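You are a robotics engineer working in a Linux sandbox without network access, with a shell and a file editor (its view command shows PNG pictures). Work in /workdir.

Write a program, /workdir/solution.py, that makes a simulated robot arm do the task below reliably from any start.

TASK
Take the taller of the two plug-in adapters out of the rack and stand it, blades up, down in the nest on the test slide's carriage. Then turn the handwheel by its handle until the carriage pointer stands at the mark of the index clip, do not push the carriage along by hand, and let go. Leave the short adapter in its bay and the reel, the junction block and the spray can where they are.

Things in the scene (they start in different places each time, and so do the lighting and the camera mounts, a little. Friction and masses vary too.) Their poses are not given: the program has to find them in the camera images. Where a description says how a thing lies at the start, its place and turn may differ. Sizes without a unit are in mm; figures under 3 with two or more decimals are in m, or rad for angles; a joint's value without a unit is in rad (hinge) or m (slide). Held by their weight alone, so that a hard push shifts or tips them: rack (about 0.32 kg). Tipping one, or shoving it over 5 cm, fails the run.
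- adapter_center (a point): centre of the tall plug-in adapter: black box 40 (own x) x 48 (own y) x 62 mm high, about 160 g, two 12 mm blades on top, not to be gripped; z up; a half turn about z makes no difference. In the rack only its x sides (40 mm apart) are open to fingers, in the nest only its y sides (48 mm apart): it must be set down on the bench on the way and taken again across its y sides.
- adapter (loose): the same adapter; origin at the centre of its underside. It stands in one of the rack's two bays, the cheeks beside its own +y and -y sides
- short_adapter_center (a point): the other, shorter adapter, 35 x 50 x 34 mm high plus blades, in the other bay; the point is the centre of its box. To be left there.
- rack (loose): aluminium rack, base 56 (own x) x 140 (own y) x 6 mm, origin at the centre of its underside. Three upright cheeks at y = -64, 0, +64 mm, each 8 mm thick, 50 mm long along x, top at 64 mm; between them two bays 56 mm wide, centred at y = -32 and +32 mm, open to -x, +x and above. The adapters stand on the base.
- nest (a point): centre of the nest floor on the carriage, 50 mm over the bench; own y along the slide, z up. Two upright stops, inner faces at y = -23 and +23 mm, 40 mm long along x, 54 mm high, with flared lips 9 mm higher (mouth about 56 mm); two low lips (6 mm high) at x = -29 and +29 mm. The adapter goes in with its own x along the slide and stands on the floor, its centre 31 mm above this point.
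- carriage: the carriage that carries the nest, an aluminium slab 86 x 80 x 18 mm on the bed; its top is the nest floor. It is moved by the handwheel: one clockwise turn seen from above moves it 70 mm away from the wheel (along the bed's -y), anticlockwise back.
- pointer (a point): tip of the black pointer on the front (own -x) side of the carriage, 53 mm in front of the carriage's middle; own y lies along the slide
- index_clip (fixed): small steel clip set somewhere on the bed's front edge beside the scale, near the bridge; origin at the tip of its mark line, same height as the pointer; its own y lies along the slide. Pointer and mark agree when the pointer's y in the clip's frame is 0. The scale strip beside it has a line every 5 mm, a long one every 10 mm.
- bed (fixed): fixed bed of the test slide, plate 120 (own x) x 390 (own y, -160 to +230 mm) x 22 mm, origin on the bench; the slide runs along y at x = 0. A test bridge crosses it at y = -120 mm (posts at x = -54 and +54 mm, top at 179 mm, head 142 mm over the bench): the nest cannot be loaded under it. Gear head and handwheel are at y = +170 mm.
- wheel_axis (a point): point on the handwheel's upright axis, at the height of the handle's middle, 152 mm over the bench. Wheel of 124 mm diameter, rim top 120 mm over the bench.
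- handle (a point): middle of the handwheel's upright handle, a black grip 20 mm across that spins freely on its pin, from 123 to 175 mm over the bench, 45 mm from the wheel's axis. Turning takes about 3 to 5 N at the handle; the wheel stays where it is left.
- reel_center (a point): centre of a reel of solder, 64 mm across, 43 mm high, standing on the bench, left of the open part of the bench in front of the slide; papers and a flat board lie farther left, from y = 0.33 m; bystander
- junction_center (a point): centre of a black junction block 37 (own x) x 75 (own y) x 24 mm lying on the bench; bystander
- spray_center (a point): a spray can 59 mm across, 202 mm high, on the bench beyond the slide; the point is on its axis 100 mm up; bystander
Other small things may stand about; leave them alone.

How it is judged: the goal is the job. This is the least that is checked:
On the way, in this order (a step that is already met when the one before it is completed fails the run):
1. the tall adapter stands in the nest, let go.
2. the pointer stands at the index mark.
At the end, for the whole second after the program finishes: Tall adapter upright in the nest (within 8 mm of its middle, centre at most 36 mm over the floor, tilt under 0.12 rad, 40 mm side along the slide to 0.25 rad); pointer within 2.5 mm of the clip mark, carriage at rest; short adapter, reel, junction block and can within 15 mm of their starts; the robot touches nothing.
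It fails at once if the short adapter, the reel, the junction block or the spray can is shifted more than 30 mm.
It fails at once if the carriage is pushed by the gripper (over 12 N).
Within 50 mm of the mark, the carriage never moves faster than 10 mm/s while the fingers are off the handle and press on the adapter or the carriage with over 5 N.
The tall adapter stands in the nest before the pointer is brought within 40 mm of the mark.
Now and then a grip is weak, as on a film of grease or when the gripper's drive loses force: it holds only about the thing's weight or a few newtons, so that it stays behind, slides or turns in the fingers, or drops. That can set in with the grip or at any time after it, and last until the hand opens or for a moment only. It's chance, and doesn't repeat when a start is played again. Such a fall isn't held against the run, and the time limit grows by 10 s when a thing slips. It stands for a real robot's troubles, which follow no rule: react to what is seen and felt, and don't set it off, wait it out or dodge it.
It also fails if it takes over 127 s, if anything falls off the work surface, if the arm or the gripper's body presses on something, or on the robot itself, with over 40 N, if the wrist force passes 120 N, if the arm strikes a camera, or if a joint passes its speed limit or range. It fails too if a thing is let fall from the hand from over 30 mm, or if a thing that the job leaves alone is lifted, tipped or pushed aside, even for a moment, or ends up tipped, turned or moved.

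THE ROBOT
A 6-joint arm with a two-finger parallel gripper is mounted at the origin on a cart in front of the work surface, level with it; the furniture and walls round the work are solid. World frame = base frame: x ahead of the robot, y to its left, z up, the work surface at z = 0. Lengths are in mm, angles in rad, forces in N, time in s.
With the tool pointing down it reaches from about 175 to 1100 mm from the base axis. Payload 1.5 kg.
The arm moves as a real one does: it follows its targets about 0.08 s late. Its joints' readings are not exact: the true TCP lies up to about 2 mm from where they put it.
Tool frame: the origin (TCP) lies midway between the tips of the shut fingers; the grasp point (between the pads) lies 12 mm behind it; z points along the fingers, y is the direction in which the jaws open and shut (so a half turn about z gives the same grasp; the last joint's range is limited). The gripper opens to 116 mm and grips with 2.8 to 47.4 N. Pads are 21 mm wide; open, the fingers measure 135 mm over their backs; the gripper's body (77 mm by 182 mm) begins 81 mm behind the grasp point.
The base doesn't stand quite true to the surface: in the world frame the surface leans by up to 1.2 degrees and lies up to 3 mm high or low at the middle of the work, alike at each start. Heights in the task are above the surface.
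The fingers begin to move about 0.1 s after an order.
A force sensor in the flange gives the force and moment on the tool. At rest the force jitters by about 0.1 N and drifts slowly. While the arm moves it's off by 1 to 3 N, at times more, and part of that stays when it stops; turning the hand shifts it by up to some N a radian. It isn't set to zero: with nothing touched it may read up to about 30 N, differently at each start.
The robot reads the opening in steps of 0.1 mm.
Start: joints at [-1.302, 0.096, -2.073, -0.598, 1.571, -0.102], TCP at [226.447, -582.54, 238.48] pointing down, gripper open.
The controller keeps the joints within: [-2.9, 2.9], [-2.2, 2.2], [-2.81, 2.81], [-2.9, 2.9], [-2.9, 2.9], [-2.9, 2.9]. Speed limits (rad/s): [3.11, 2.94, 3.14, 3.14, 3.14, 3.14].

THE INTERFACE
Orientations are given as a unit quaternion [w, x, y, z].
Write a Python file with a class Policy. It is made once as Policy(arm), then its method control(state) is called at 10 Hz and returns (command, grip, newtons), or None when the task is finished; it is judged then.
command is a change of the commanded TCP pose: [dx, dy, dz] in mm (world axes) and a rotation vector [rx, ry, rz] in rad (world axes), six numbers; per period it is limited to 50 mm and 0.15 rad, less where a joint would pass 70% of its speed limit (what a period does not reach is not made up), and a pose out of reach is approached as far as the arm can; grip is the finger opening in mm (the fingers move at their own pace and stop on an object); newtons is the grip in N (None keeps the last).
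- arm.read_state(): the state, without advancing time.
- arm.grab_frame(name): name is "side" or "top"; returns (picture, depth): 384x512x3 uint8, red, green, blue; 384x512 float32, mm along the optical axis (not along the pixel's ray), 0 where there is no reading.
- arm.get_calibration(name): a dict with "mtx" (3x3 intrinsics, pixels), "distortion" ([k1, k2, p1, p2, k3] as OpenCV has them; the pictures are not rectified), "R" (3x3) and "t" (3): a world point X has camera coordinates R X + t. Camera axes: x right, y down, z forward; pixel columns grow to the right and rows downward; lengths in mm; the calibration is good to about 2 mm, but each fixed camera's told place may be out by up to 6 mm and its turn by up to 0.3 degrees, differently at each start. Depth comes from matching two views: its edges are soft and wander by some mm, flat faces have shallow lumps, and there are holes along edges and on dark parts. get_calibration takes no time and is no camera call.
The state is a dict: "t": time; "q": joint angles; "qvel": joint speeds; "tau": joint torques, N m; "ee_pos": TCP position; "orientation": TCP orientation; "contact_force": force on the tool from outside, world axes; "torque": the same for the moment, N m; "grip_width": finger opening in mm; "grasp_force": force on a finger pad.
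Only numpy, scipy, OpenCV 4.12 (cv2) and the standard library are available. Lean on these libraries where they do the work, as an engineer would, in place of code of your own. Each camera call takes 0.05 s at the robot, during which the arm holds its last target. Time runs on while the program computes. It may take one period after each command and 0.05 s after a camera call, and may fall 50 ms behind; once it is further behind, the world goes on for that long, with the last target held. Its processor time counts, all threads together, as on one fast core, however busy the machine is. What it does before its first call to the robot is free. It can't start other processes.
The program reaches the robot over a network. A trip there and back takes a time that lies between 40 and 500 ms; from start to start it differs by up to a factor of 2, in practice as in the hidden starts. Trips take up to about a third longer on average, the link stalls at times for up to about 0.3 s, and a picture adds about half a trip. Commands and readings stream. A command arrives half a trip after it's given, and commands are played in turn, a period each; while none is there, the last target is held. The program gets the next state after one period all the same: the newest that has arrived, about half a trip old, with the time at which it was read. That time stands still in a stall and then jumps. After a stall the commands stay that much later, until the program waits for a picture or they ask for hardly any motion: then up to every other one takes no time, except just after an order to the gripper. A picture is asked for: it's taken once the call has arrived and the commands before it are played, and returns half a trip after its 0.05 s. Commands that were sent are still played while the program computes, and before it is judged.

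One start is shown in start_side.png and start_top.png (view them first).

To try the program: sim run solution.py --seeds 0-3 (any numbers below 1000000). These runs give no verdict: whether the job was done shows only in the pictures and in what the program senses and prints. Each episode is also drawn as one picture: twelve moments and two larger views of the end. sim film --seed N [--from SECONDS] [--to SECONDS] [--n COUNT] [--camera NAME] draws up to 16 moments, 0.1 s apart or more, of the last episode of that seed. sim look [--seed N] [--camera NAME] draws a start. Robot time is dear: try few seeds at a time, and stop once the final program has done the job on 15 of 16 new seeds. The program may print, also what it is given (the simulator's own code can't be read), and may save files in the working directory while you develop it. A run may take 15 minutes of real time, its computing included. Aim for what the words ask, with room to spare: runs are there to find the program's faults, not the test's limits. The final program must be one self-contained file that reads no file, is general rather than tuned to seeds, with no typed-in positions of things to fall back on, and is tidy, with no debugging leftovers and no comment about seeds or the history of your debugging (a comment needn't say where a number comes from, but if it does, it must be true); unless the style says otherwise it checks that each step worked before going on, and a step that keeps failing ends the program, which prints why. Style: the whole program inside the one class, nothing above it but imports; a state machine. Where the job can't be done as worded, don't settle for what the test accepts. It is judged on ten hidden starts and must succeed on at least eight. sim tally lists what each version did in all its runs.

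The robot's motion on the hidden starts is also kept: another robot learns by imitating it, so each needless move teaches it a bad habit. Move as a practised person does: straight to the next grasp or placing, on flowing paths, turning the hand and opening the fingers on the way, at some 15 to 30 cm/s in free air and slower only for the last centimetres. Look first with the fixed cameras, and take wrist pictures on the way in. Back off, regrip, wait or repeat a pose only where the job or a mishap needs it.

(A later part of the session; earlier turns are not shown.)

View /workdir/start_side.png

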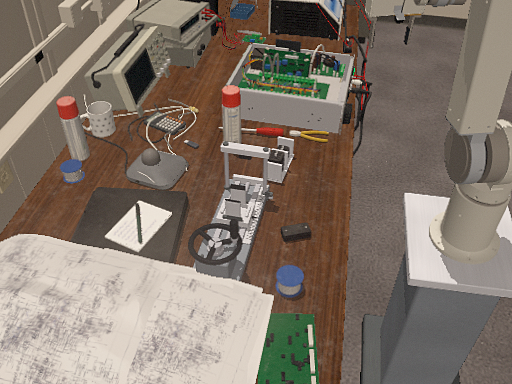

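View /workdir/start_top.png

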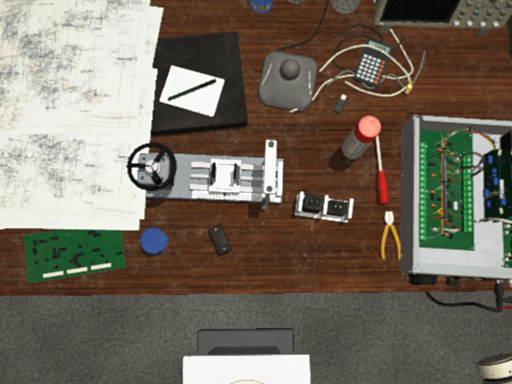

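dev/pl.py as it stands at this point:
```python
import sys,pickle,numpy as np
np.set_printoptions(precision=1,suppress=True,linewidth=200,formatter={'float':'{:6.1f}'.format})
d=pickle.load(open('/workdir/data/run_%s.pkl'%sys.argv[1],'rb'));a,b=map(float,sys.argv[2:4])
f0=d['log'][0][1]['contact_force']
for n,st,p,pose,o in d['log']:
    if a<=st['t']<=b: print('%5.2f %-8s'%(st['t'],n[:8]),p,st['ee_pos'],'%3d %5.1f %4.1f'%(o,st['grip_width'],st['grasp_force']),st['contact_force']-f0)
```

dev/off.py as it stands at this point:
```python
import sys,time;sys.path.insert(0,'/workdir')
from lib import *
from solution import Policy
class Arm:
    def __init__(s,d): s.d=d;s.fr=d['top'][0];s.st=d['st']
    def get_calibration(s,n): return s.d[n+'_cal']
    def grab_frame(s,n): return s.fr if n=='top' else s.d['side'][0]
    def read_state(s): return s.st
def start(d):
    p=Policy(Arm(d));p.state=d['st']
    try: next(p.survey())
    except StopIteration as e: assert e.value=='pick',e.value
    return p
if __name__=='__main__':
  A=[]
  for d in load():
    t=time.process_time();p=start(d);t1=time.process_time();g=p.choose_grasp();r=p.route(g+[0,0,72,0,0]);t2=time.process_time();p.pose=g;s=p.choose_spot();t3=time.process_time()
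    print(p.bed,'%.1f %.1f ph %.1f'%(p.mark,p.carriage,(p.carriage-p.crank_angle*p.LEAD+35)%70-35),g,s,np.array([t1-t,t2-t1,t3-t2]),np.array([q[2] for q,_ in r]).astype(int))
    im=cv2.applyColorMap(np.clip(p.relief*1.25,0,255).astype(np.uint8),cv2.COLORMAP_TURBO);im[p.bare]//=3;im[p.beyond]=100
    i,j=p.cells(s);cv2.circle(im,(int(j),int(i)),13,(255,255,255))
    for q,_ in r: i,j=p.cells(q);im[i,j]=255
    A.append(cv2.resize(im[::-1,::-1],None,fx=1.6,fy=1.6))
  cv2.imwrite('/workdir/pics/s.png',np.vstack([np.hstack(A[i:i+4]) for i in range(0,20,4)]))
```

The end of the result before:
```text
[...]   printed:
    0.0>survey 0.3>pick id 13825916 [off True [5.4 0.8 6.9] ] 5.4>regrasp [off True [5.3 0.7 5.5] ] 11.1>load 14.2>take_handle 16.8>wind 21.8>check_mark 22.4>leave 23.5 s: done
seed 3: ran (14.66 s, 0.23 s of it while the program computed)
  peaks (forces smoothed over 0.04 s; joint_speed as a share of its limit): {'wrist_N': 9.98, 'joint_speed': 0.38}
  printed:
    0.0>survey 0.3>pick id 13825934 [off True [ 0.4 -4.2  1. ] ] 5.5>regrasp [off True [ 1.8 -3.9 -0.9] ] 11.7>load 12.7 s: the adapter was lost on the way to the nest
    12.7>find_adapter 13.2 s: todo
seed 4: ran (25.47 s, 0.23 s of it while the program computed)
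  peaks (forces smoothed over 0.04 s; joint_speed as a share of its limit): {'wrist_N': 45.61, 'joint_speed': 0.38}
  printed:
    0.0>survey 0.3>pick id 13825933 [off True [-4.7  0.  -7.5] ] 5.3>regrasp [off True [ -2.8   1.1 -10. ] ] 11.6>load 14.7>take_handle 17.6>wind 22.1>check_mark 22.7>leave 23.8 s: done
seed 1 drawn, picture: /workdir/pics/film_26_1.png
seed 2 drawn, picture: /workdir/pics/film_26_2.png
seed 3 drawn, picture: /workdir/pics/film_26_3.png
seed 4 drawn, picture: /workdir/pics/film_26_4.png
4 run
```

```bash
cd /workdir; python3 dev/pl.py 13825934 10.8 23; echo; python3 dev/pl.py 13825916 16.3 23; echo;  python3 dev/pl.py 13825933 17 23 | awk 'NR%2'
for i in 13825936 13825916 13825933; do python3 dev/pl.py $i 8 9.2| cut -c1-6,42-; echo;python3 dev/pl.py $i 14 15.2| cut -c1-6,42-; echo; done
cat > dev/fv.py <<'E'
import sys;sys.path.insert(0,'/workdir')
from off import *
def runs(ids=None):
    for f in sorted(glob.glob('/workdir/data/run_*.pkl')):
        if ids and not any(i in f for i in ids): continue
        r=pickle.load(open(f,'rb'));f0=r['frames'][0]
        yield f,r,start(dict(top=[f0['fr']],st=f0['st'],top_cal=r['top_cal'],side_cal=r['side_cal']))
def view(p,f):
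    p.arm.fr=f['fr'];p.arm.st=f['st'];return p.look()
if __name__=='__main__':
  A=[]
  for n,r,p in runs():
    row=[]
    for f in r['frames']:
        if f['name'] in('take_handle','check_mark'):
            v=view(p,f);row.append(p.sample(v.colour,p.bed,p.grid(np.arange(75,-90,-.45),np.arange(250,-170,-.45),50),cv2.INTER_CUBIC))
    if len(row)==2:A.append(np.hstack(row))
  cv2.imwrite('/workdir/pics/s.png',np.clip(np.vstack(A),0,255).astype(np.uint8)[...,::-1])
E
cd dev; python3 fv.py
```

View /workdir/pics/s.png

View /workdir/pics/film_26_3.png

```text
10.81 regrasp  [ 523.9   44.3   23.3] [ 524.3   44.5   22.3]   0  84.1  0.0 [  -0.2    0.1   -0.4]
10.89 regrasp  [ 523.9   44.3   23.3] [ 524.2   44.5   22.3]   0  84.1  0.0 [   0.1   -0.4   -0.6]
11.57 regrasp  [ 523.9   44.3   23.3] [ 524.1   44.0   24.0]   0  47.9 20.0 [   0.0   -0.4   -1.9]
11.68 load     [ 523.9   44.3   24.1] [ 524.1   44.0   24.0]   0  47.9 20.0 [   0.0   -0.5   -2.0]
11.73 load     [ 524.0   44.3   28.1] [ 524.1   44.0   24.1]   0  47.9 10.6 [  -0.3   -0.4   -0.9]
11.83 load     [ 524.8   44.4   37.4] [ 524.1   44.0   24.1]   0  47.9  7.7 [  -0.5   -0.6   -1.5]
11.97 load     [ 529.3   44.7   51.7] [ 524.1   44.0   24.1]   0  47.9  7.6 [  -0.5   -0.6   -1.4]
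12.07 load     [ 539.6   45.3   69.6] [ 524.1   44.0   24.1]   0  47.9  7.6 [  -0.4   -0.6   -1.5]
12.18 load     [ 554.3   46.3   89.5] [ 524.1   44.0   24.5]   0  47.9  7.6 [   0.6   -0.3   -1.3]
12.27 load     [ 570.8   47.3  109.4] [ 523.9   44.0   26.5]   0  47.9  7.6 [   0.3   -0.3   -1.4]
12.33 load     [ 589.3   48.5  126.9] [ 523.7   44.0   30.0]   0  47.9  7.6 [   0.6   -0.7   -1.9]
12.46 load     [ 610.3   49.8  140.9] [ 523.7   44.0   42.5]   0  47.9  7.6 [  -0.8   -0.7   -2.6]
12.57 load     [ 629.9   51.0  150.2] [ 530.9   43.7   60.9]   0  47.7  7.6 [  -0.9   -0.2   -2.0]
12.68 find_ada [ 629.9   51.0  150.2] [ 546.3   43.3   82.7]   0  20.4  0.0 [  -0.0    0.3   -0.5]

16.69 take_han [ 615.5  205.1  141.5] [ 615.4  204.4  142.1]   0  26.4  0.0 [  -0.4   -1.4    0.1]
16.78 take_han [ 615.5  205.1  141.5] [ 615.5  204.4  142.1]   0  19.3 40.0 [   0.2   -2.3   -3.3]
16.79 wind     [ 613.3  203.5  141.5] [ 615.5  204.4  142.1]   0  19.3 40.0 [   0.3   -2.3   -2.7]
16.98 wind     [ 605.1  199.1  141.6] [ 615.5  204.4  142.1]   0  19.3 40.0 [  -0.6   -2.5   -0.8]
17.08 wind     [ 595.6  196.2  141.8] [ 615.5  204.4  142.1]   0  19.3 40.0 [  -0.7   -2.2   -0.7]
17.17 wind     [ 585.7  195.5  141.9] [ 615.5  204.4  142.1]   0  19.3 40.0 [  -0.7   -2.4   -0.7]
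17.27 wind     [ 575.9  197.0  142.1] [ 615.5  204.4  142.1]   0  19.3 40.0 [  -0.6   -2.5   -0.9]
17.36 wind     [ 566.6  200.7  142.2] [ 615.1  204.3  142.2]   0  19.3 40.0 [   6.5   -1.7   -5.0]
17.45 wind     [ 558.4  206.3  142.4] [ 610.1  201.1  142.3]   0  19.3 40.0 [  10.2   -9.4   -5.3]
17.57 wind     [ 551.6  213.5  142.5] [ 600.7  196.9  142.4]   0  19.3 40.0 [   8.8  -13.5   -2.9]
17.69 wind     [ 546.6  222.1  142.6] [ 588.0  194.5  142.6]   0  19.3 40.0 [   3.9   -7.3   -0.5]
17.77 wind     [ 543.6  231.6  142.7] [ 579.9  195.0  142.7]   0  19.3 40.0 [   3.0   -4.8   -1.4]
17.89 wind     [ 542.7  241.5  142.7] [ 569.7  198.0  142.9]   0  19.3 40.0 [   0.5   -9.5    2.2]
17.99 wind     [ 544.1  251.4  142.7] [ 562.3  202.2  142.9]   0  19.3 40.0 [  -4.5  -15.1    8.5]
18.05 wind     [ 547.6  260.7  142.7] [ 557.9  205.7  143.0]   0  19.3 40.0 [  -8.3  -17.6   13.7]
18.10 wind     [ 553.1  269.0  142.6] [ 554.4  209.2  143.0]   0  19.3 40.0 [ -13.5  -18.9   17.1]
18.27 wind     [ 560.2  275.9  142.5] [ 545.2  225.4  143.0]   0  19.3 40.1 [ -32.2  -16.9   33.6]
18.39 wind     [ 568.7  281.0  142.4] [ 542.0  237.9  143.5]   0  19.3 40.0 [   7.5   -5.6   -6.0]
18.48 wind     [ 578.1  284.2  142.3] [ 542.8  246.1  143.3]   0  19.3 40.0 [  -2.8   -4.5    2.5]
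18.55 wind     [ 588.0  285.2  142.1] [ 544.9  254.2  143.3]   0  19.3 40.0 [  -5.3   -3.1    2.2]
18.66 wind     [ 597.9  284.0  142.0] [ 550.3  264.8  143.2]   0  19.3 40.0 [  -4.0   -3.8    2.9]
18.77 wind     [ 607.3  280.6  141.8] [ 558.5  273.8  143.1]   0  19.3 40.0 [  -3.2   -2.8    1.2]
18.89 wind     [ 615.7  275.3  141.7] [ 568.6  280.2  142.9]   0  19.3 40.0 [  -3.4   -4.2    0.8]
18.97 wind     [ 622.7  268.2  141.5] [ 575.7  282.8  142.8]   0  19.3 40.0 [  -3.3   -6.2    1.0]
18.97 wind     [ 628.0  259.8  141.4] [ 575.7  282.8  142.8]   0  19.3 40.0 [  -3.3   -6.2    1.0]
19.10 wind     [ 631.2  250.4  141.4] [ 588.2  284.7  142.4]   0  19.3 40.0 [  -5.1  -19.7    7.1]
19.28 wind     [ 632.4  240.5  141.3] [ 604.6  281.4  142.1]   0  19.3 40.0 [ -11.5  -20.2   12.3]
19.32 wind     [ 631.3  230.6  141.3] [ 606.3  280.7  142.0]   0  19.3 40.1 [ -13.0  -20.6   14.0]
19.42 wind     [ 628.1  221.2  141.3] [ 610.9  278.1  142.0]   0  19.3 40.1 [ -14.2  -14.5   12.0]
19.59 wind     [ 622.9  212.7  141.4] [ 622.3  268.1  141.7]   0  19.3 40.1 [ -16.8   -9.0   12.6]
19.69 wind     [ 616.0  205.6  141.5] [ 626.9  260.9  141.8]   0  19.3 40.0 [  -9.9   -1.6    6.4]
19.77 wind     [ 607.6  200.2  141.6] [ 629.8  254.0  141.8]   0  19.3 40.0 [  -5.3    1.9    2.6]
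19.80 wind     [ 598.3  196.8  141.7] [ 630.6  251.8  141.7]   0  19.3 40.0 [  -9.6    1.1    4.5]
19.99 wind     [ 588.4  195.5  141.9] [ 632.0  235.0  141.8]   0  19.3 40.0 [  -1.2    3.1   -1.6]
20.08 wind     [ 578.5  196.4  142.0] [ 629.9  225.4  141.9]   0  19.3 40.0 [   5.1    2.3   -4.3]
20.12 wind     [ 569.1  199.5  142.2] [ 627.9  220.6  141.9]   0  19.3 40.0 [   7.5    0.4   -5.2]
20.23 wind     [ 560.5  204.6  142.3] [ 621.5  210.6  142.1]   0  19.3 40.0 [   9.3   -2.5   -6.7]
20.38 wind     [ 553.3  211.4  142.5] [ 608.7  200.2  142.3]   0  19.3 40.0 [   8.5   -7.9   -5.5]
20.47 wind     [ 547.8  219.7  142.6] [ 600.9  196.8  142.4]   0  19.3 40.0 [   7.2  -10.2   -3.7]
20.54 wind     [ 544.2  228.9  142.7] [ 593.5  195.1  142.5]   0  19.3 40.0 [   5.4  -10.3   -3.0]
20.65 wind     [ 542.7  238.8  142.7] [ 583.0  194.5  142.7]   0  19.3 40.0 [   3.7   -1.3   -2.9]
20.78 wind     [ 543.5  248.7  142.7] [ 569.9  198.0  142.9]   0  19.3 40.0 [   0.8   -9.1    1.6]
20.84 wind     [ 546.4  258.2  142.7] [ 564.4  200.7  143.0]   0  19.3 40.0 [  -1.4  -10.9    3.3]
20.98 wind     [ 551.4  266.8  142.6] [ 554.2  209.2  143.1]   0  19.3 40.0 [  -8.8  -15.4   12.0]
21.08 wind     [ 557.3  273.5  142.6] [ 548.0  218.3  143.1]   0  19.3 40.1 [ -20.2  -17.0   21.6]
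21.19 wind     [ 561.2  276.7  142.5] [ 543.5  229.4  143.2]   0  19.3 40.0 [ -12.0   -7.4   14.9]
21.27 wind     [ 564.9  279.2  142.5] [ 542.0  236.7  143.5]   0  19.3 40.0 [  12.0   -4.0  -11.3]
21.35 wind     [ 568.9  281.3  142.4] [ 542.4  244.6  143.4]   0  19.3 40.0 [   2.4   -5.6   -3.6]
21.48 wind     [ 573.0  282.9  142.3] [ 546.0  257.2  143.3]   0  19.3 40.0 [  -2.8   -5.0    1.2]
21.58 wind     [ 574.7  283.5  142.3] [ 552.1  267.3  143.2]   0  19.3 40.0 [  -3.7   -4.5   -0.6]
21.68 wind     [ 574.8  283.5  142.3] [ 558.4  273.7  143.1]   0  19.3 40.0 [  -3.0   -4.5   -0.4]
21.75 leave    [ 574.8  283.5  142.3] [ 561.4  276.1  143.1]  60  19.3 40.0 [  -2.9   -4.8   -0.3]
22.48 leave    [ 574.8  283.5  142.3] [ 575.2  282.7  142.8]  60  19.3 40.0 [  -2.6   -7.2   -0.6]
22.57 leave    [ 574.8  283.5  143.1] [ 575.2  282.7  142.8]  60  19.3 40.0 [  -2.7   -7.2   -0.7]
22.66 leave    [ 574.8  283.5  147.1] [ 575.2  282.7  142.8]  60  19.3 40.0 [  -2.5   -7.1   -0.7]
22.76 leave    [ 575.0  283.4  156.1] [ 575.2  282.7  142.8]  60  19.5 22.5 [  -2.2   -7.1   -0.9]
22.88 leave    [ 575.2  283.4  168.3] [ 575.4  283.8  143.4]  60  30.4  0.0 [  -1.0   -0.5   -0.3]
22.95 leave    [ 575.4  283.4  181.2] [ 575.4  284.0  143.4]  60  39.8  0.0 [  -0.6   -0.6   -0.0]

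17.40 take_han [ 559.5  189.8  140.1] [ 559.6  189.3  141.0]   0  25.3  0.0 [  -0.8    1.3    0.4]
17.57 wind     [ 558.5  192.3  140.1] [ 559.5  189.4  141.0]   0  19.3 40.0 [  -3.9   -2.1    3.6]
17.77 wind     [ 554.9  211.1  140.2] [ 559.5  189.4  140.9]   0  19.3 40.0 [  -4.1   -2.2    3.4]
17.99 wind     [ 559.7  230.2  140.1] [ 559.5  189.4  141.0]   0  19.3 40.0 [  -3.8   -2.0    3.3]
18.18 wind     [ 572.3  245.5  139.8] [ 557.3  194.7  140.8]   0  19.4 40.0 [ -21.5  -12.5   19.2]
18.40 wind     [ 590.2  253.8  139.4] [ 553.7  212.6  140.8]   0  19.4 40.0 [ -26.3   -3.1   24.9]
18.57 wind     [ 609.9  253.7  139.0] [ 557.9  231.1  140.9]   0  19.4 40.0 [ -19.4    5.6   14.7]
18.77 wind     [ 627.7  245.0  138.6] [ 571.1  247.5  140.7]   0  19.4 40.0 [ -11.9    9.6    7.7]
18.91 wind     [ 640.0  229.6  138.3] [ 583.9  254.4  140.5]   0  19.3 40.0 [  -8.3   10.3    4.3]
19.20 wind     [ 644.5  210.3  138.2] [ 612.4  255.0  139.9]   0  19.3 40.0 [  -6.8   -4.4    7.2]
19.38 wind     [ 640.3  191.0  138.2] [ 627.4  246.8  139.6]   0  19.3 40.0 [ -10.7   -3.6   11.2]
19.59 wind     [ 628.2  175.4  138.5] [ 639.7  230.4  139.4]   0  19.4 40.0 [ -12.7    0.8   11.6]
19.77 wind     [ 610.6  166.5  138.9] [ 643.9  215.7  139.0]   0  19.4 40.2 [ -37.6    3.2   31.9]
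19.98 wind     [ 590.8  166.1  139.3] [ 640.9  197.0  139.4]   0  19.4 40.0 [ -10.6   10.0   11.4]
20.19 wind     [ 572.8  174.2  139.8] [ 629.5  179.8  139.7]   0  19.3 40.0 [   1.4    6.1    2.0]
20.38 wind     [ 560.0  189.2  140.1] [ 611.0  169.0  140.0]   0  19.3 40.0 [   3.4    6.2    1.6]
20.57 wind     [ 554.9  208.3  140.2] [ 591.8  167.2  140.4]   0  19.3 40.0 [   6.5   19.1   -5.4]
20.77 wind     [ 558.5  227.8  140.1] [ 574.8  173.4  140.8]   0  19.3 40.0 [  10.4   11.9   -8.7]
20.98 wind     [ 570.2  243.8  139.9] [ 561.6  186.2  140.9]   0  19.3 40.0 [  -1.0   -4.2    3.7]
21.20 wind     [ 587.5  253.2  139.5] [ 553.8  206.0  141.0]   0  19.3 40.0 [  -5.9   -3.0   11.1]
21.39 wind     [ 607.1  254.3  139.1] [ 556.0  226.4  140.9]   0  19.4 40.0 [ -19.5    3.6   18.3]
21.60 wind     [ 617.6  251.3  138.8] [ 568.5  245.2  140.7]   0  19.4 40.0 [ -17.2   12.8   12.3]
21.80 wind     [ 625.4  246.9  138.6] [ 586.8  255.0  140.5]   0  19.3 40.0 [ -10.3   19.5    4.3]
21.96 wind     [ 628.3  244.7  138.6] [ 601.9  256.8  140.2]   0  19.3 40.0 [  -4.2    7.8    2.8]
22.81 leave    [ 628.3  244.7  138.6] [ 624.9  248.0  139.9]  60  19.3 40.0 [   2.9   13.1   -5.1]
 8.00 91.3  -90.1  109.3]   0  39.9 20.0 [   1.4    6.9   -0.6]
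 8.09 93.6  -83.3  100.8]   0  39.9 20.0 [   1.6    7.2   -0.3]
 8.21 93.7  -78.0   78.4]   0  39.9 20.0 [   1.8    8.4   -2.4]
 8.27 92.6  -76.5   65.4]   0  39.9 20.0 [   1.1    7.5   -2.4]
 8.40 90.5  -74.9   43.3]   0  39.9 20.0 [   1.9    7.6   -2.3]
 8.50 90.6  -74.6   35.6]  84  39.9 20.0 [   1.8    7.0   -1.9]
 8.59 90.2  -73.5   31.0]  84  39.9 20.0 [   1.5    7.7   -1.9]
 8.69 89.1  -72.1   26.8]  84  39.9 20.0 [   1.4    7.3   -2.2]
 8.79 88.2  -71.1   24.2]  84  39.9 20.0 [   1.7    7.8   -2.0]
 8.91 88.2  -70.6   23.6]  84  39.9 20.0 [   1.1    7.1    0.5]
 8.99 88.2  -70.5   23.6]  84  40.4  0.0 [   1.6    7.6    0.3]
 9.12 88.2  -70.4   23.4]  84  53.1  0.0 [   1.5    7.1    0.5]

14.01 09.5  -29.7  107.7]   0  47.9 20.0 [  -0.0   -0.6   -1.7]
14.20 09.0  -29.6   92.2]   0  47.9 20.0 [   0.0   -0.1   -1.1]
14.28 08.8  -29.6   86.0]   0  47.9 20.0 [  -0.9   -0.2   -1.5]
14.40 08.6  -29.6   78.9]  72  47.9 20.0 [  -0.5   -0.1   -1.5]
14.50 08.6  -29.6   74.6]  72  47.9 20.0 [  -0.7    0.4   -2.5]
14.58 08.6  -29.6   72.1]  72  47.9 20.0 [  -0.6    0.1   -2.0]
14.69 09.7  -29.7   71.8]  72  47.9 20.0 [  -2.4   -0.1    8.3]
14.79 09.8  -29.7   71.8]  72  47.9 20.0 [  -2.2   -0.2    7.4]
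14.88 09.6  -29.7   71.7]  72  48.8  0.0 [  -0.3   -0.1    0.4]
14.97 09.6  -29.7   71.5]  72  57.0  0.0 [  -0.4   -0.2    0.5]
15.04 09.5  -29.5   71.3]  72  66.4  0.0 [  -0.3   -0.3    0.3]
15.12 09.5  -29.2   71.2]  72  71.0  0.0 [  -0.6   -0.6    0.5]

 8.11 45.4  107.3   34.3]   0  40.0 19.9 [   0.0    2.1   -1.5]
 8.21 47.4  108.0   30.0]  84  40.0 19.9 [  -0.6    2.0   -2.1]
 8.28 49.3  108.5   28.0]  84  40.0 19.9 [  -0.5    1.9   -1.8]
 8.38 50.5  109.3   26.0]  84  40.0 19.9 [  -0.4    1.8   -1.5]
 8.49 51.3  110.0   25.2]  84  40.0 19.9 [  -1.2    0.8    4.7]
 8.58 51.7  110.4   25.2]  84  40.0 19.9 [  -1.5    0.6    4.4]
 8.68 51.7  110.7   25.1]  84  41.5  0.0 [  -0.5    1.8   -0.2]
 8.80 51.4  110.9   24.7]  84  54.2  0.0 [  -0.2    1.6    0.1]
 8.89 51.3  110.9   24.5]  84  66.0  0.0 [  -0.2    1.9    0.2]
 9.01 51.3  110.9   24.4]  84  80.4  0.0 [  -0.5    1.9    0.4]
 9.09 51.3  110.9   24.4]  84  83.3  0.0 [  -0.4    1.5    0.3]
 9.19 51.3  110.9   24.4]  84  83.9  0.0 [   0.3    1.8   -0.2]

14.02 76.4   80.3   74.5]  72  47.9 20.0 [  -0.9   -1.3   -2.0]
14.16 77.6   80.4   73.5]  72  47.9 20.0 [  -2.4   -0.8   10.3]
14.25 77.7   80.4   73.5]  72  47.9 20.0 [  -2.4   -0.7    8.7]
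14.34 77.6   80.4   73.3]  72  50.0  0.0 [  -0.9   -0.5   -0.7]
14.46 77.5   80.4   73.0]  72  63.2  0.0 [  -0.4   -0.6    0.5]
14.57 77.4   80.4   72.8]  72  71.0  0.0 [  -0.4   -0.8    0.3]
14.60 77.4   80.4   72.8]  72  71.5  0.0 [  -0.4   -0.8    0.3]
14.68 77.4   80.4   72.8]  72  71.9  0.0 [  -0.2   -0.6    0.4]
14.87 73.8   80.3   79.9]  72  72.0  0.0 [  -0.1   -0.9   -1.1]
14.94 72.8   80.2   88.9]  72  72.0  0.0 [  -0.8   -1.6   -0.8]
15.01 72.1   80.2   97.8]  72  72.0  0.0 [  -1.1   -1.1   -0.1]
15.12 72.6   80.2  112.8]  72  72.0  0.0 [  -1.2   -0.7    0.1]

 8.12 71.3   24.6  103.9]   0  39.9 20.0 [   4.1   -1.5   -0.8]
 8.23 71.4   32.6   83.1]   0  39.9 20.0 [   4.9   -1.5   -0.3]
 8.29 70.4   34.2   70.2]   0  39.9 20.0 [   4.5   -1.1   -1.3]
 8.39 68.2   35.0   50.8]   0  39.9 20.0 [   3.3   -0.9   -2.5]
 8.53 67.5   35.1   36.5]  84  39.9 20.0 [   3.8   -1.9   -1.9]
 8.64 66.4   35.3   30.7]  84  39.9 20.0 [   4.7   -2.2   -1.6]
 8.69 65.3   35.4   28.2]  84  39.9 20.0 [   4.8   -1.5   -1.6]
 8.79 63.3   35.6   24.4]  84  39.9 20.0 [   4.2   -1.6   -1.5]
 8.91 62.3   35.7   22.5]  84  39.9 20.0 [   4.5   -1.5   -1.1]
 8.99 62.1   35.7   22.2]  84  39.9 20.0 [   4.3   -1.7   -1.3]
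 9.13 62.3   35.7   22.3]  84  49.0  0.0 [   4.6   -1.7    0.6]

14.12 85.4   30.9   96.5]   0  47.9 20.0 [  -0.0    2.2   -1.5]
14.22 85.1   30.9   88.6]   0  47.9 20.0 [  -0.5    1.9   -1.5]
14.31 84.8   30.9   82.1]   0  47.9 20.0 [  -0.7    2.2   -1.7]
14.42 84.6   30.9   75.9]  72  47.9 20.0 [  -0.0    1.8   -1.3]
14.52 84.6   30.9   71.9]  72  47.9 20.0 [  -0.5    1.6   -0.8]
14.61 86.0   30.9   70.9]  72  47.9 20.0 [  -2.9    1.7   14.6]
14.69 86.7   30.9   71.0]  72  47.9 20.0 [  -3.6    2.1   16.1]
14.82 86.8   30.9   71.0]  72  47.9 20.0 [  -3.7    2.0   15.4]
14.92 86.4   30.9   70.5]  72  51.5  0.0 [   0.3    1.5    1.3]
15.02 86.1   30.9   69.8]  72  63.2  0.0 [  -0.4    1.4    0.4]
15.10 86.0   30.9   69.5]  72  70.4  0.0 [  -0.6    1.4    0.2]
15.18 86.0   30.9   69.5]  72  71.7  0.0 [  -0.5    1.2    0.4]
```

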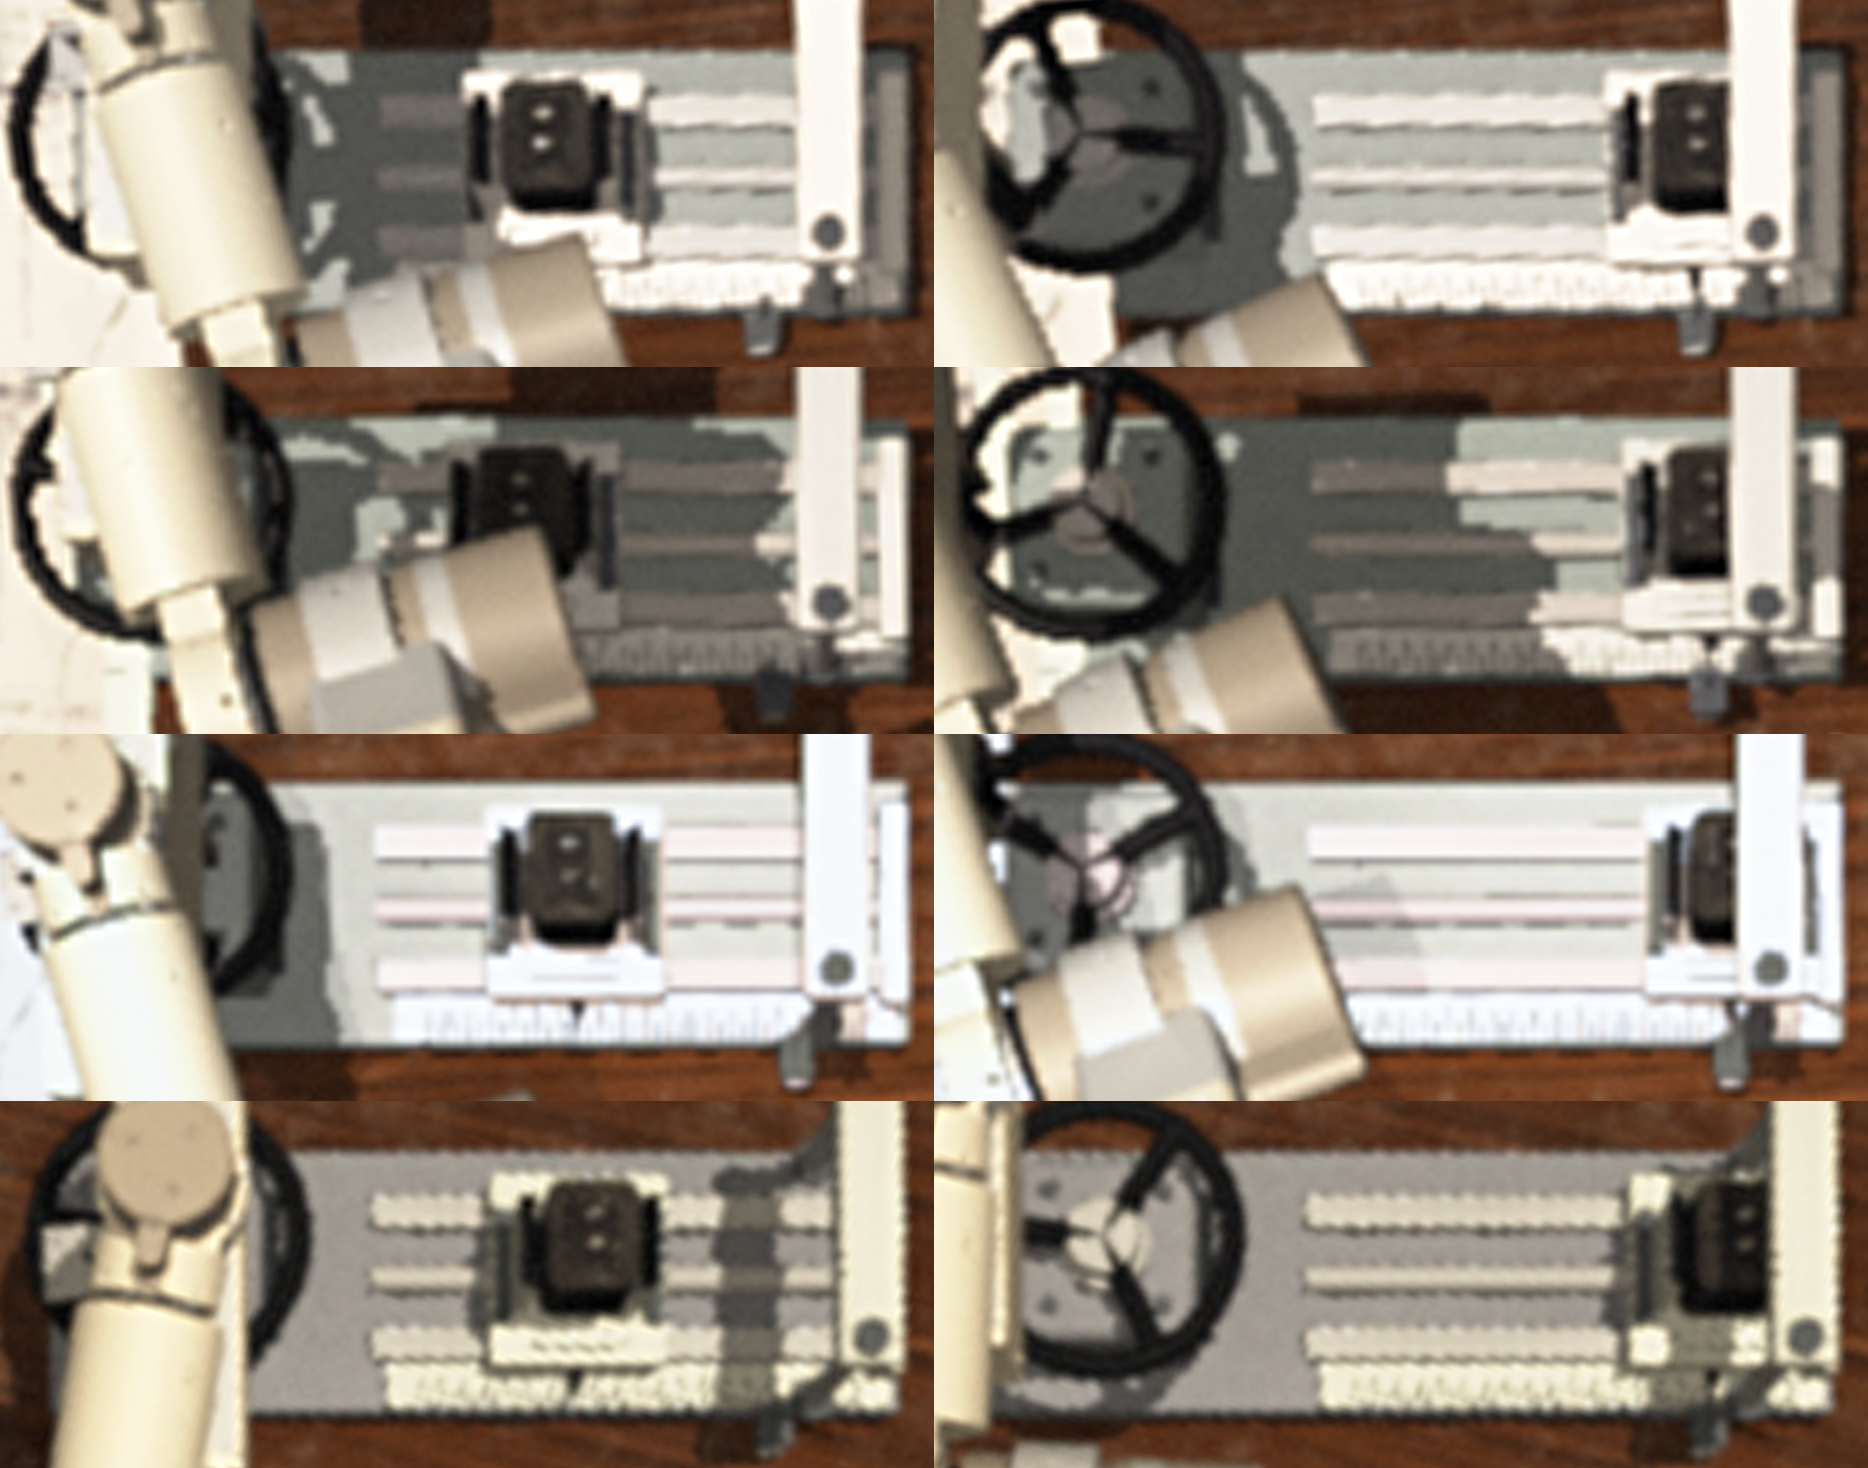

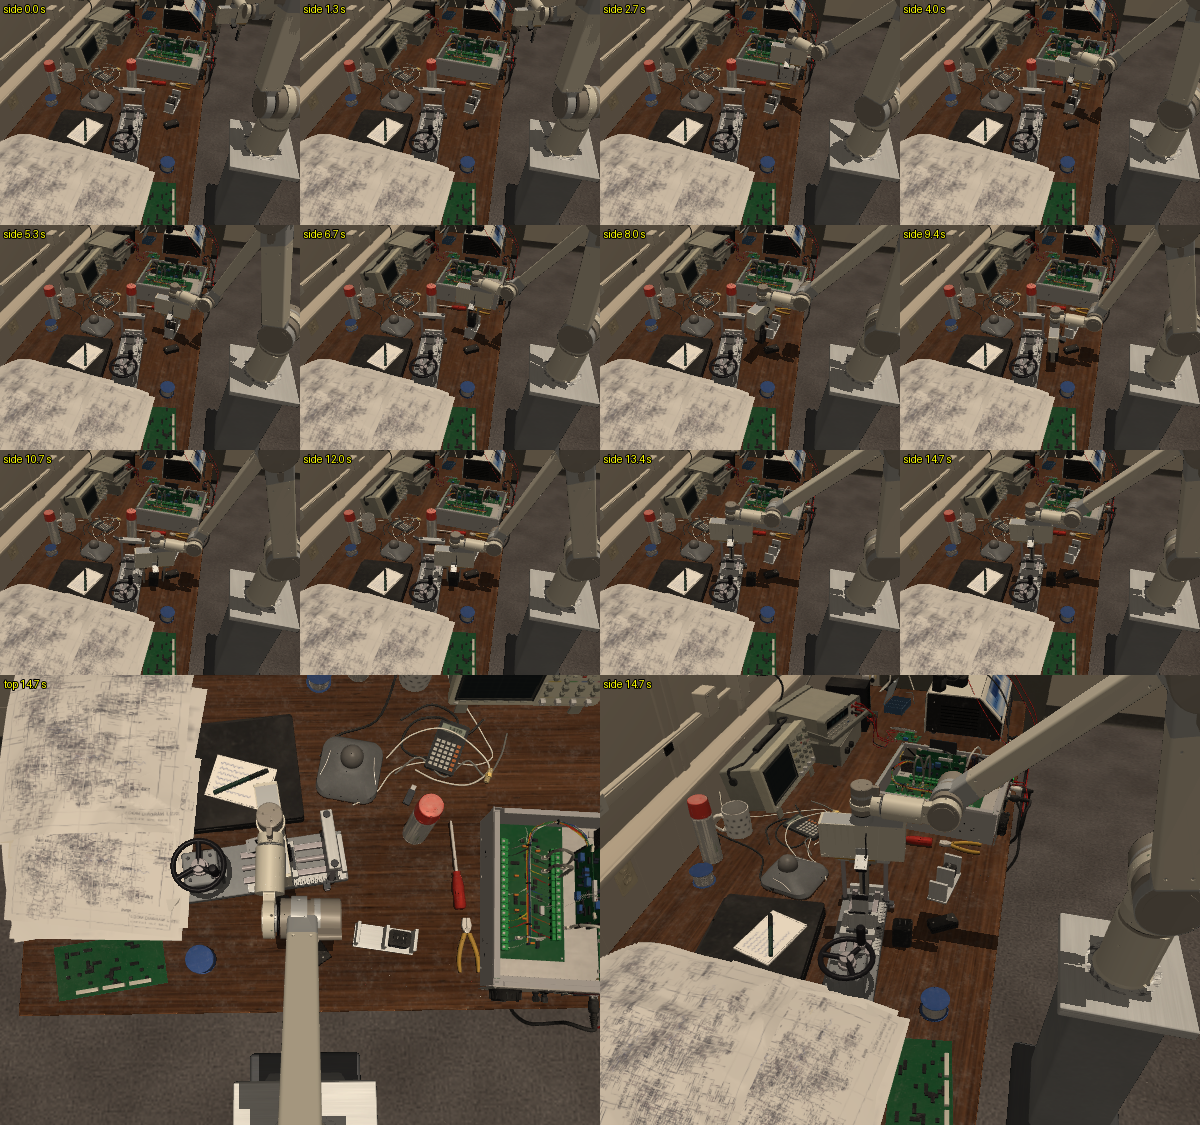

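```bash
cd /workdir/dev; cat > cue.py <<'E'
from fv import *
def cues(p,v,y0):
    ys=y0+np.arange(-15,70,.25);L=np.log(v.grey+10);o=[]
    pr=lambda im,xs,z:p.sample(im,p.bed,p.grid(xs,ys,z),cv2.INTER_CUBIC).mean(0)
    def pk(s,c,w=4):
        m=abs(ys-y0-c)<=w;return ys[m][s[m].argmax()]-y0-c
    o.append(pk(ndi.gaussian_filter1d(pr(v.grey,np.arange(-50,-44.9,.5),28),8,order=2),0))
    for z in(52,): o.append(pk(ndi.gaussian_filter1d(pr(L,np.arange(-18,19,1.),z),4,order=1),36,3.5))
    o.append(pk(ndi.gaussian_filter1d(pr(L,np.arange(-14,15,1.),108),7,order=2),27,4))
    o.append(pk(-ndi.gaussian_filter1d(pr(L,np.r_[np.arange(-41,-26,1.),np.arange(33,42,1.)],50),4,order=1),40,3.5))
    h=np.nanmean(p.sample(v.height,p.bed,p.grid(np.arange(-14,15,2.),ys,70)),0);o.append(ys[np.nonzero(h>62)[0][-1]]-y0)
    return np.array(o)
if __name__=='__main__':
  M=[]
  for d in load():
    p=start(d);v=p.look();y=p.carriage-((p.carriage-p.crank_angle*p.LEAD+35)%70-35-19.85);M.append(cues(p,v,y))
  print(np.array(M).T,np.mean(M,0),np.std(M,0))
  Z=[]
  for n,r,p in runs():
    for f in r['frames']:
        if f['name']=='check_mark':
            v=view(p,f);a=p.find_crank(v);ph=(p.carriage-p.crank_angle*p.LEAD+35)%70-35
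            print(n[-12:],'mark %.1f ph %.1f spokes %.2f'%(p.mark,ph,(a*p.LEAD+19.85-p.mark+35/3)%(70/3)-35/3),cues(p,v,p.mark), (p.reading()[0][:3]+f['offset']-f['pose'][:3]))
            Z.append(p.sample(v.colour,p.bed,p.grid(np.arange(-30,-90,-.2),p.mark+np.arange(25,-25,-.2),26),cv2.INTER_CUBIC));Z[-1][:30,125]=Z[-1][-30:,125]=(255,0,0)
  Z+=[Z[0]*0]*(-len(Z)%7)
  cv2.imwrite('/workdir/pics/s.png',np.clip(np.vstack([np.hstack(Z[i:i+7]) for i in range(0,len(Z),7)]),0,255).astype(np.uint8)[...,::-1])
E
python3 cue.py
```

```text
[[ 1.    1.25 -0.25 -1.   -0.25 -0.75  0.25  0.75 -0.75  0.25  1.   -0.75  0.25  0.25  0.75 -0.25 -1.    0.5   0.25 -0.5 ]
 [ 1.5  -3.5  -1.75 -1.5   0.   -0.5   0.   -0.75 -0.5   0.25 -0.75  0.    0.   -0.75  0.75  0.   -3.5   0.    0.    1.  ]
 [ 0.75 -0.5  -1.5  -0.75 -0.5   0.25 -1.   -1.   -1.5  -0.5  -1.    0.25  0.   -0.25 -0.75  0.5  -1.   -1.   -1.25  0.  ]
 [ 0.5   0.    0.   -0.5  -0.25 -1.25 -1.75 -1.5  -0.25 -0.5   0.   -1.   -0.25 -1.25 -0.5  -0.25 -0.5  -0.75  0.    0.  ]
 [41.5  36.   36.   38.   32.   32.25 34.   29.25 37.   35.   35.5  31.   33.5  34.   31.5  35.25 33.25 37.5  39.   35.25]] [ 0.05 -0.5  -0.54 -0.5  34.84] [0.68 1.24 0.64 0.57 2.87]
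13712046.pkl mark -93.4 ph 19.3 spokes 1.22 [ 1.   -3.5   1.25  1.5  40.25] [-1.26  3.98  2.09]
13825916.pkl mark -99.1 ph 19.5 spokes 0.17 [ 0.    0.75 -0.75 -0.75 36.5 ] [ 0.46 -0.76  0.5 ]
13825933.pkl mark -109.5 ph 19.8 spokes 0.63 [ 0.25  1.5   0.75 -0.75 37.75] [-3.47  3.19  1.28]
13825936.pkl mark -103.4 ph 20.7 spokes -0.25 [ 0.5   1.25 -4.    0.5  34.5 ] [-2.72 -0.62  0.67]
/workdir/dev/cue.py:11: RuntimeWarning: Mean of empty slice
  h=np.nanmean(p.sample(v.height,p.bed,p.grid(np.arange(-14,15,2.),ys,70)),0);o.append(ys[np.nonzero(h>62)[0][-1]]-y0)
```

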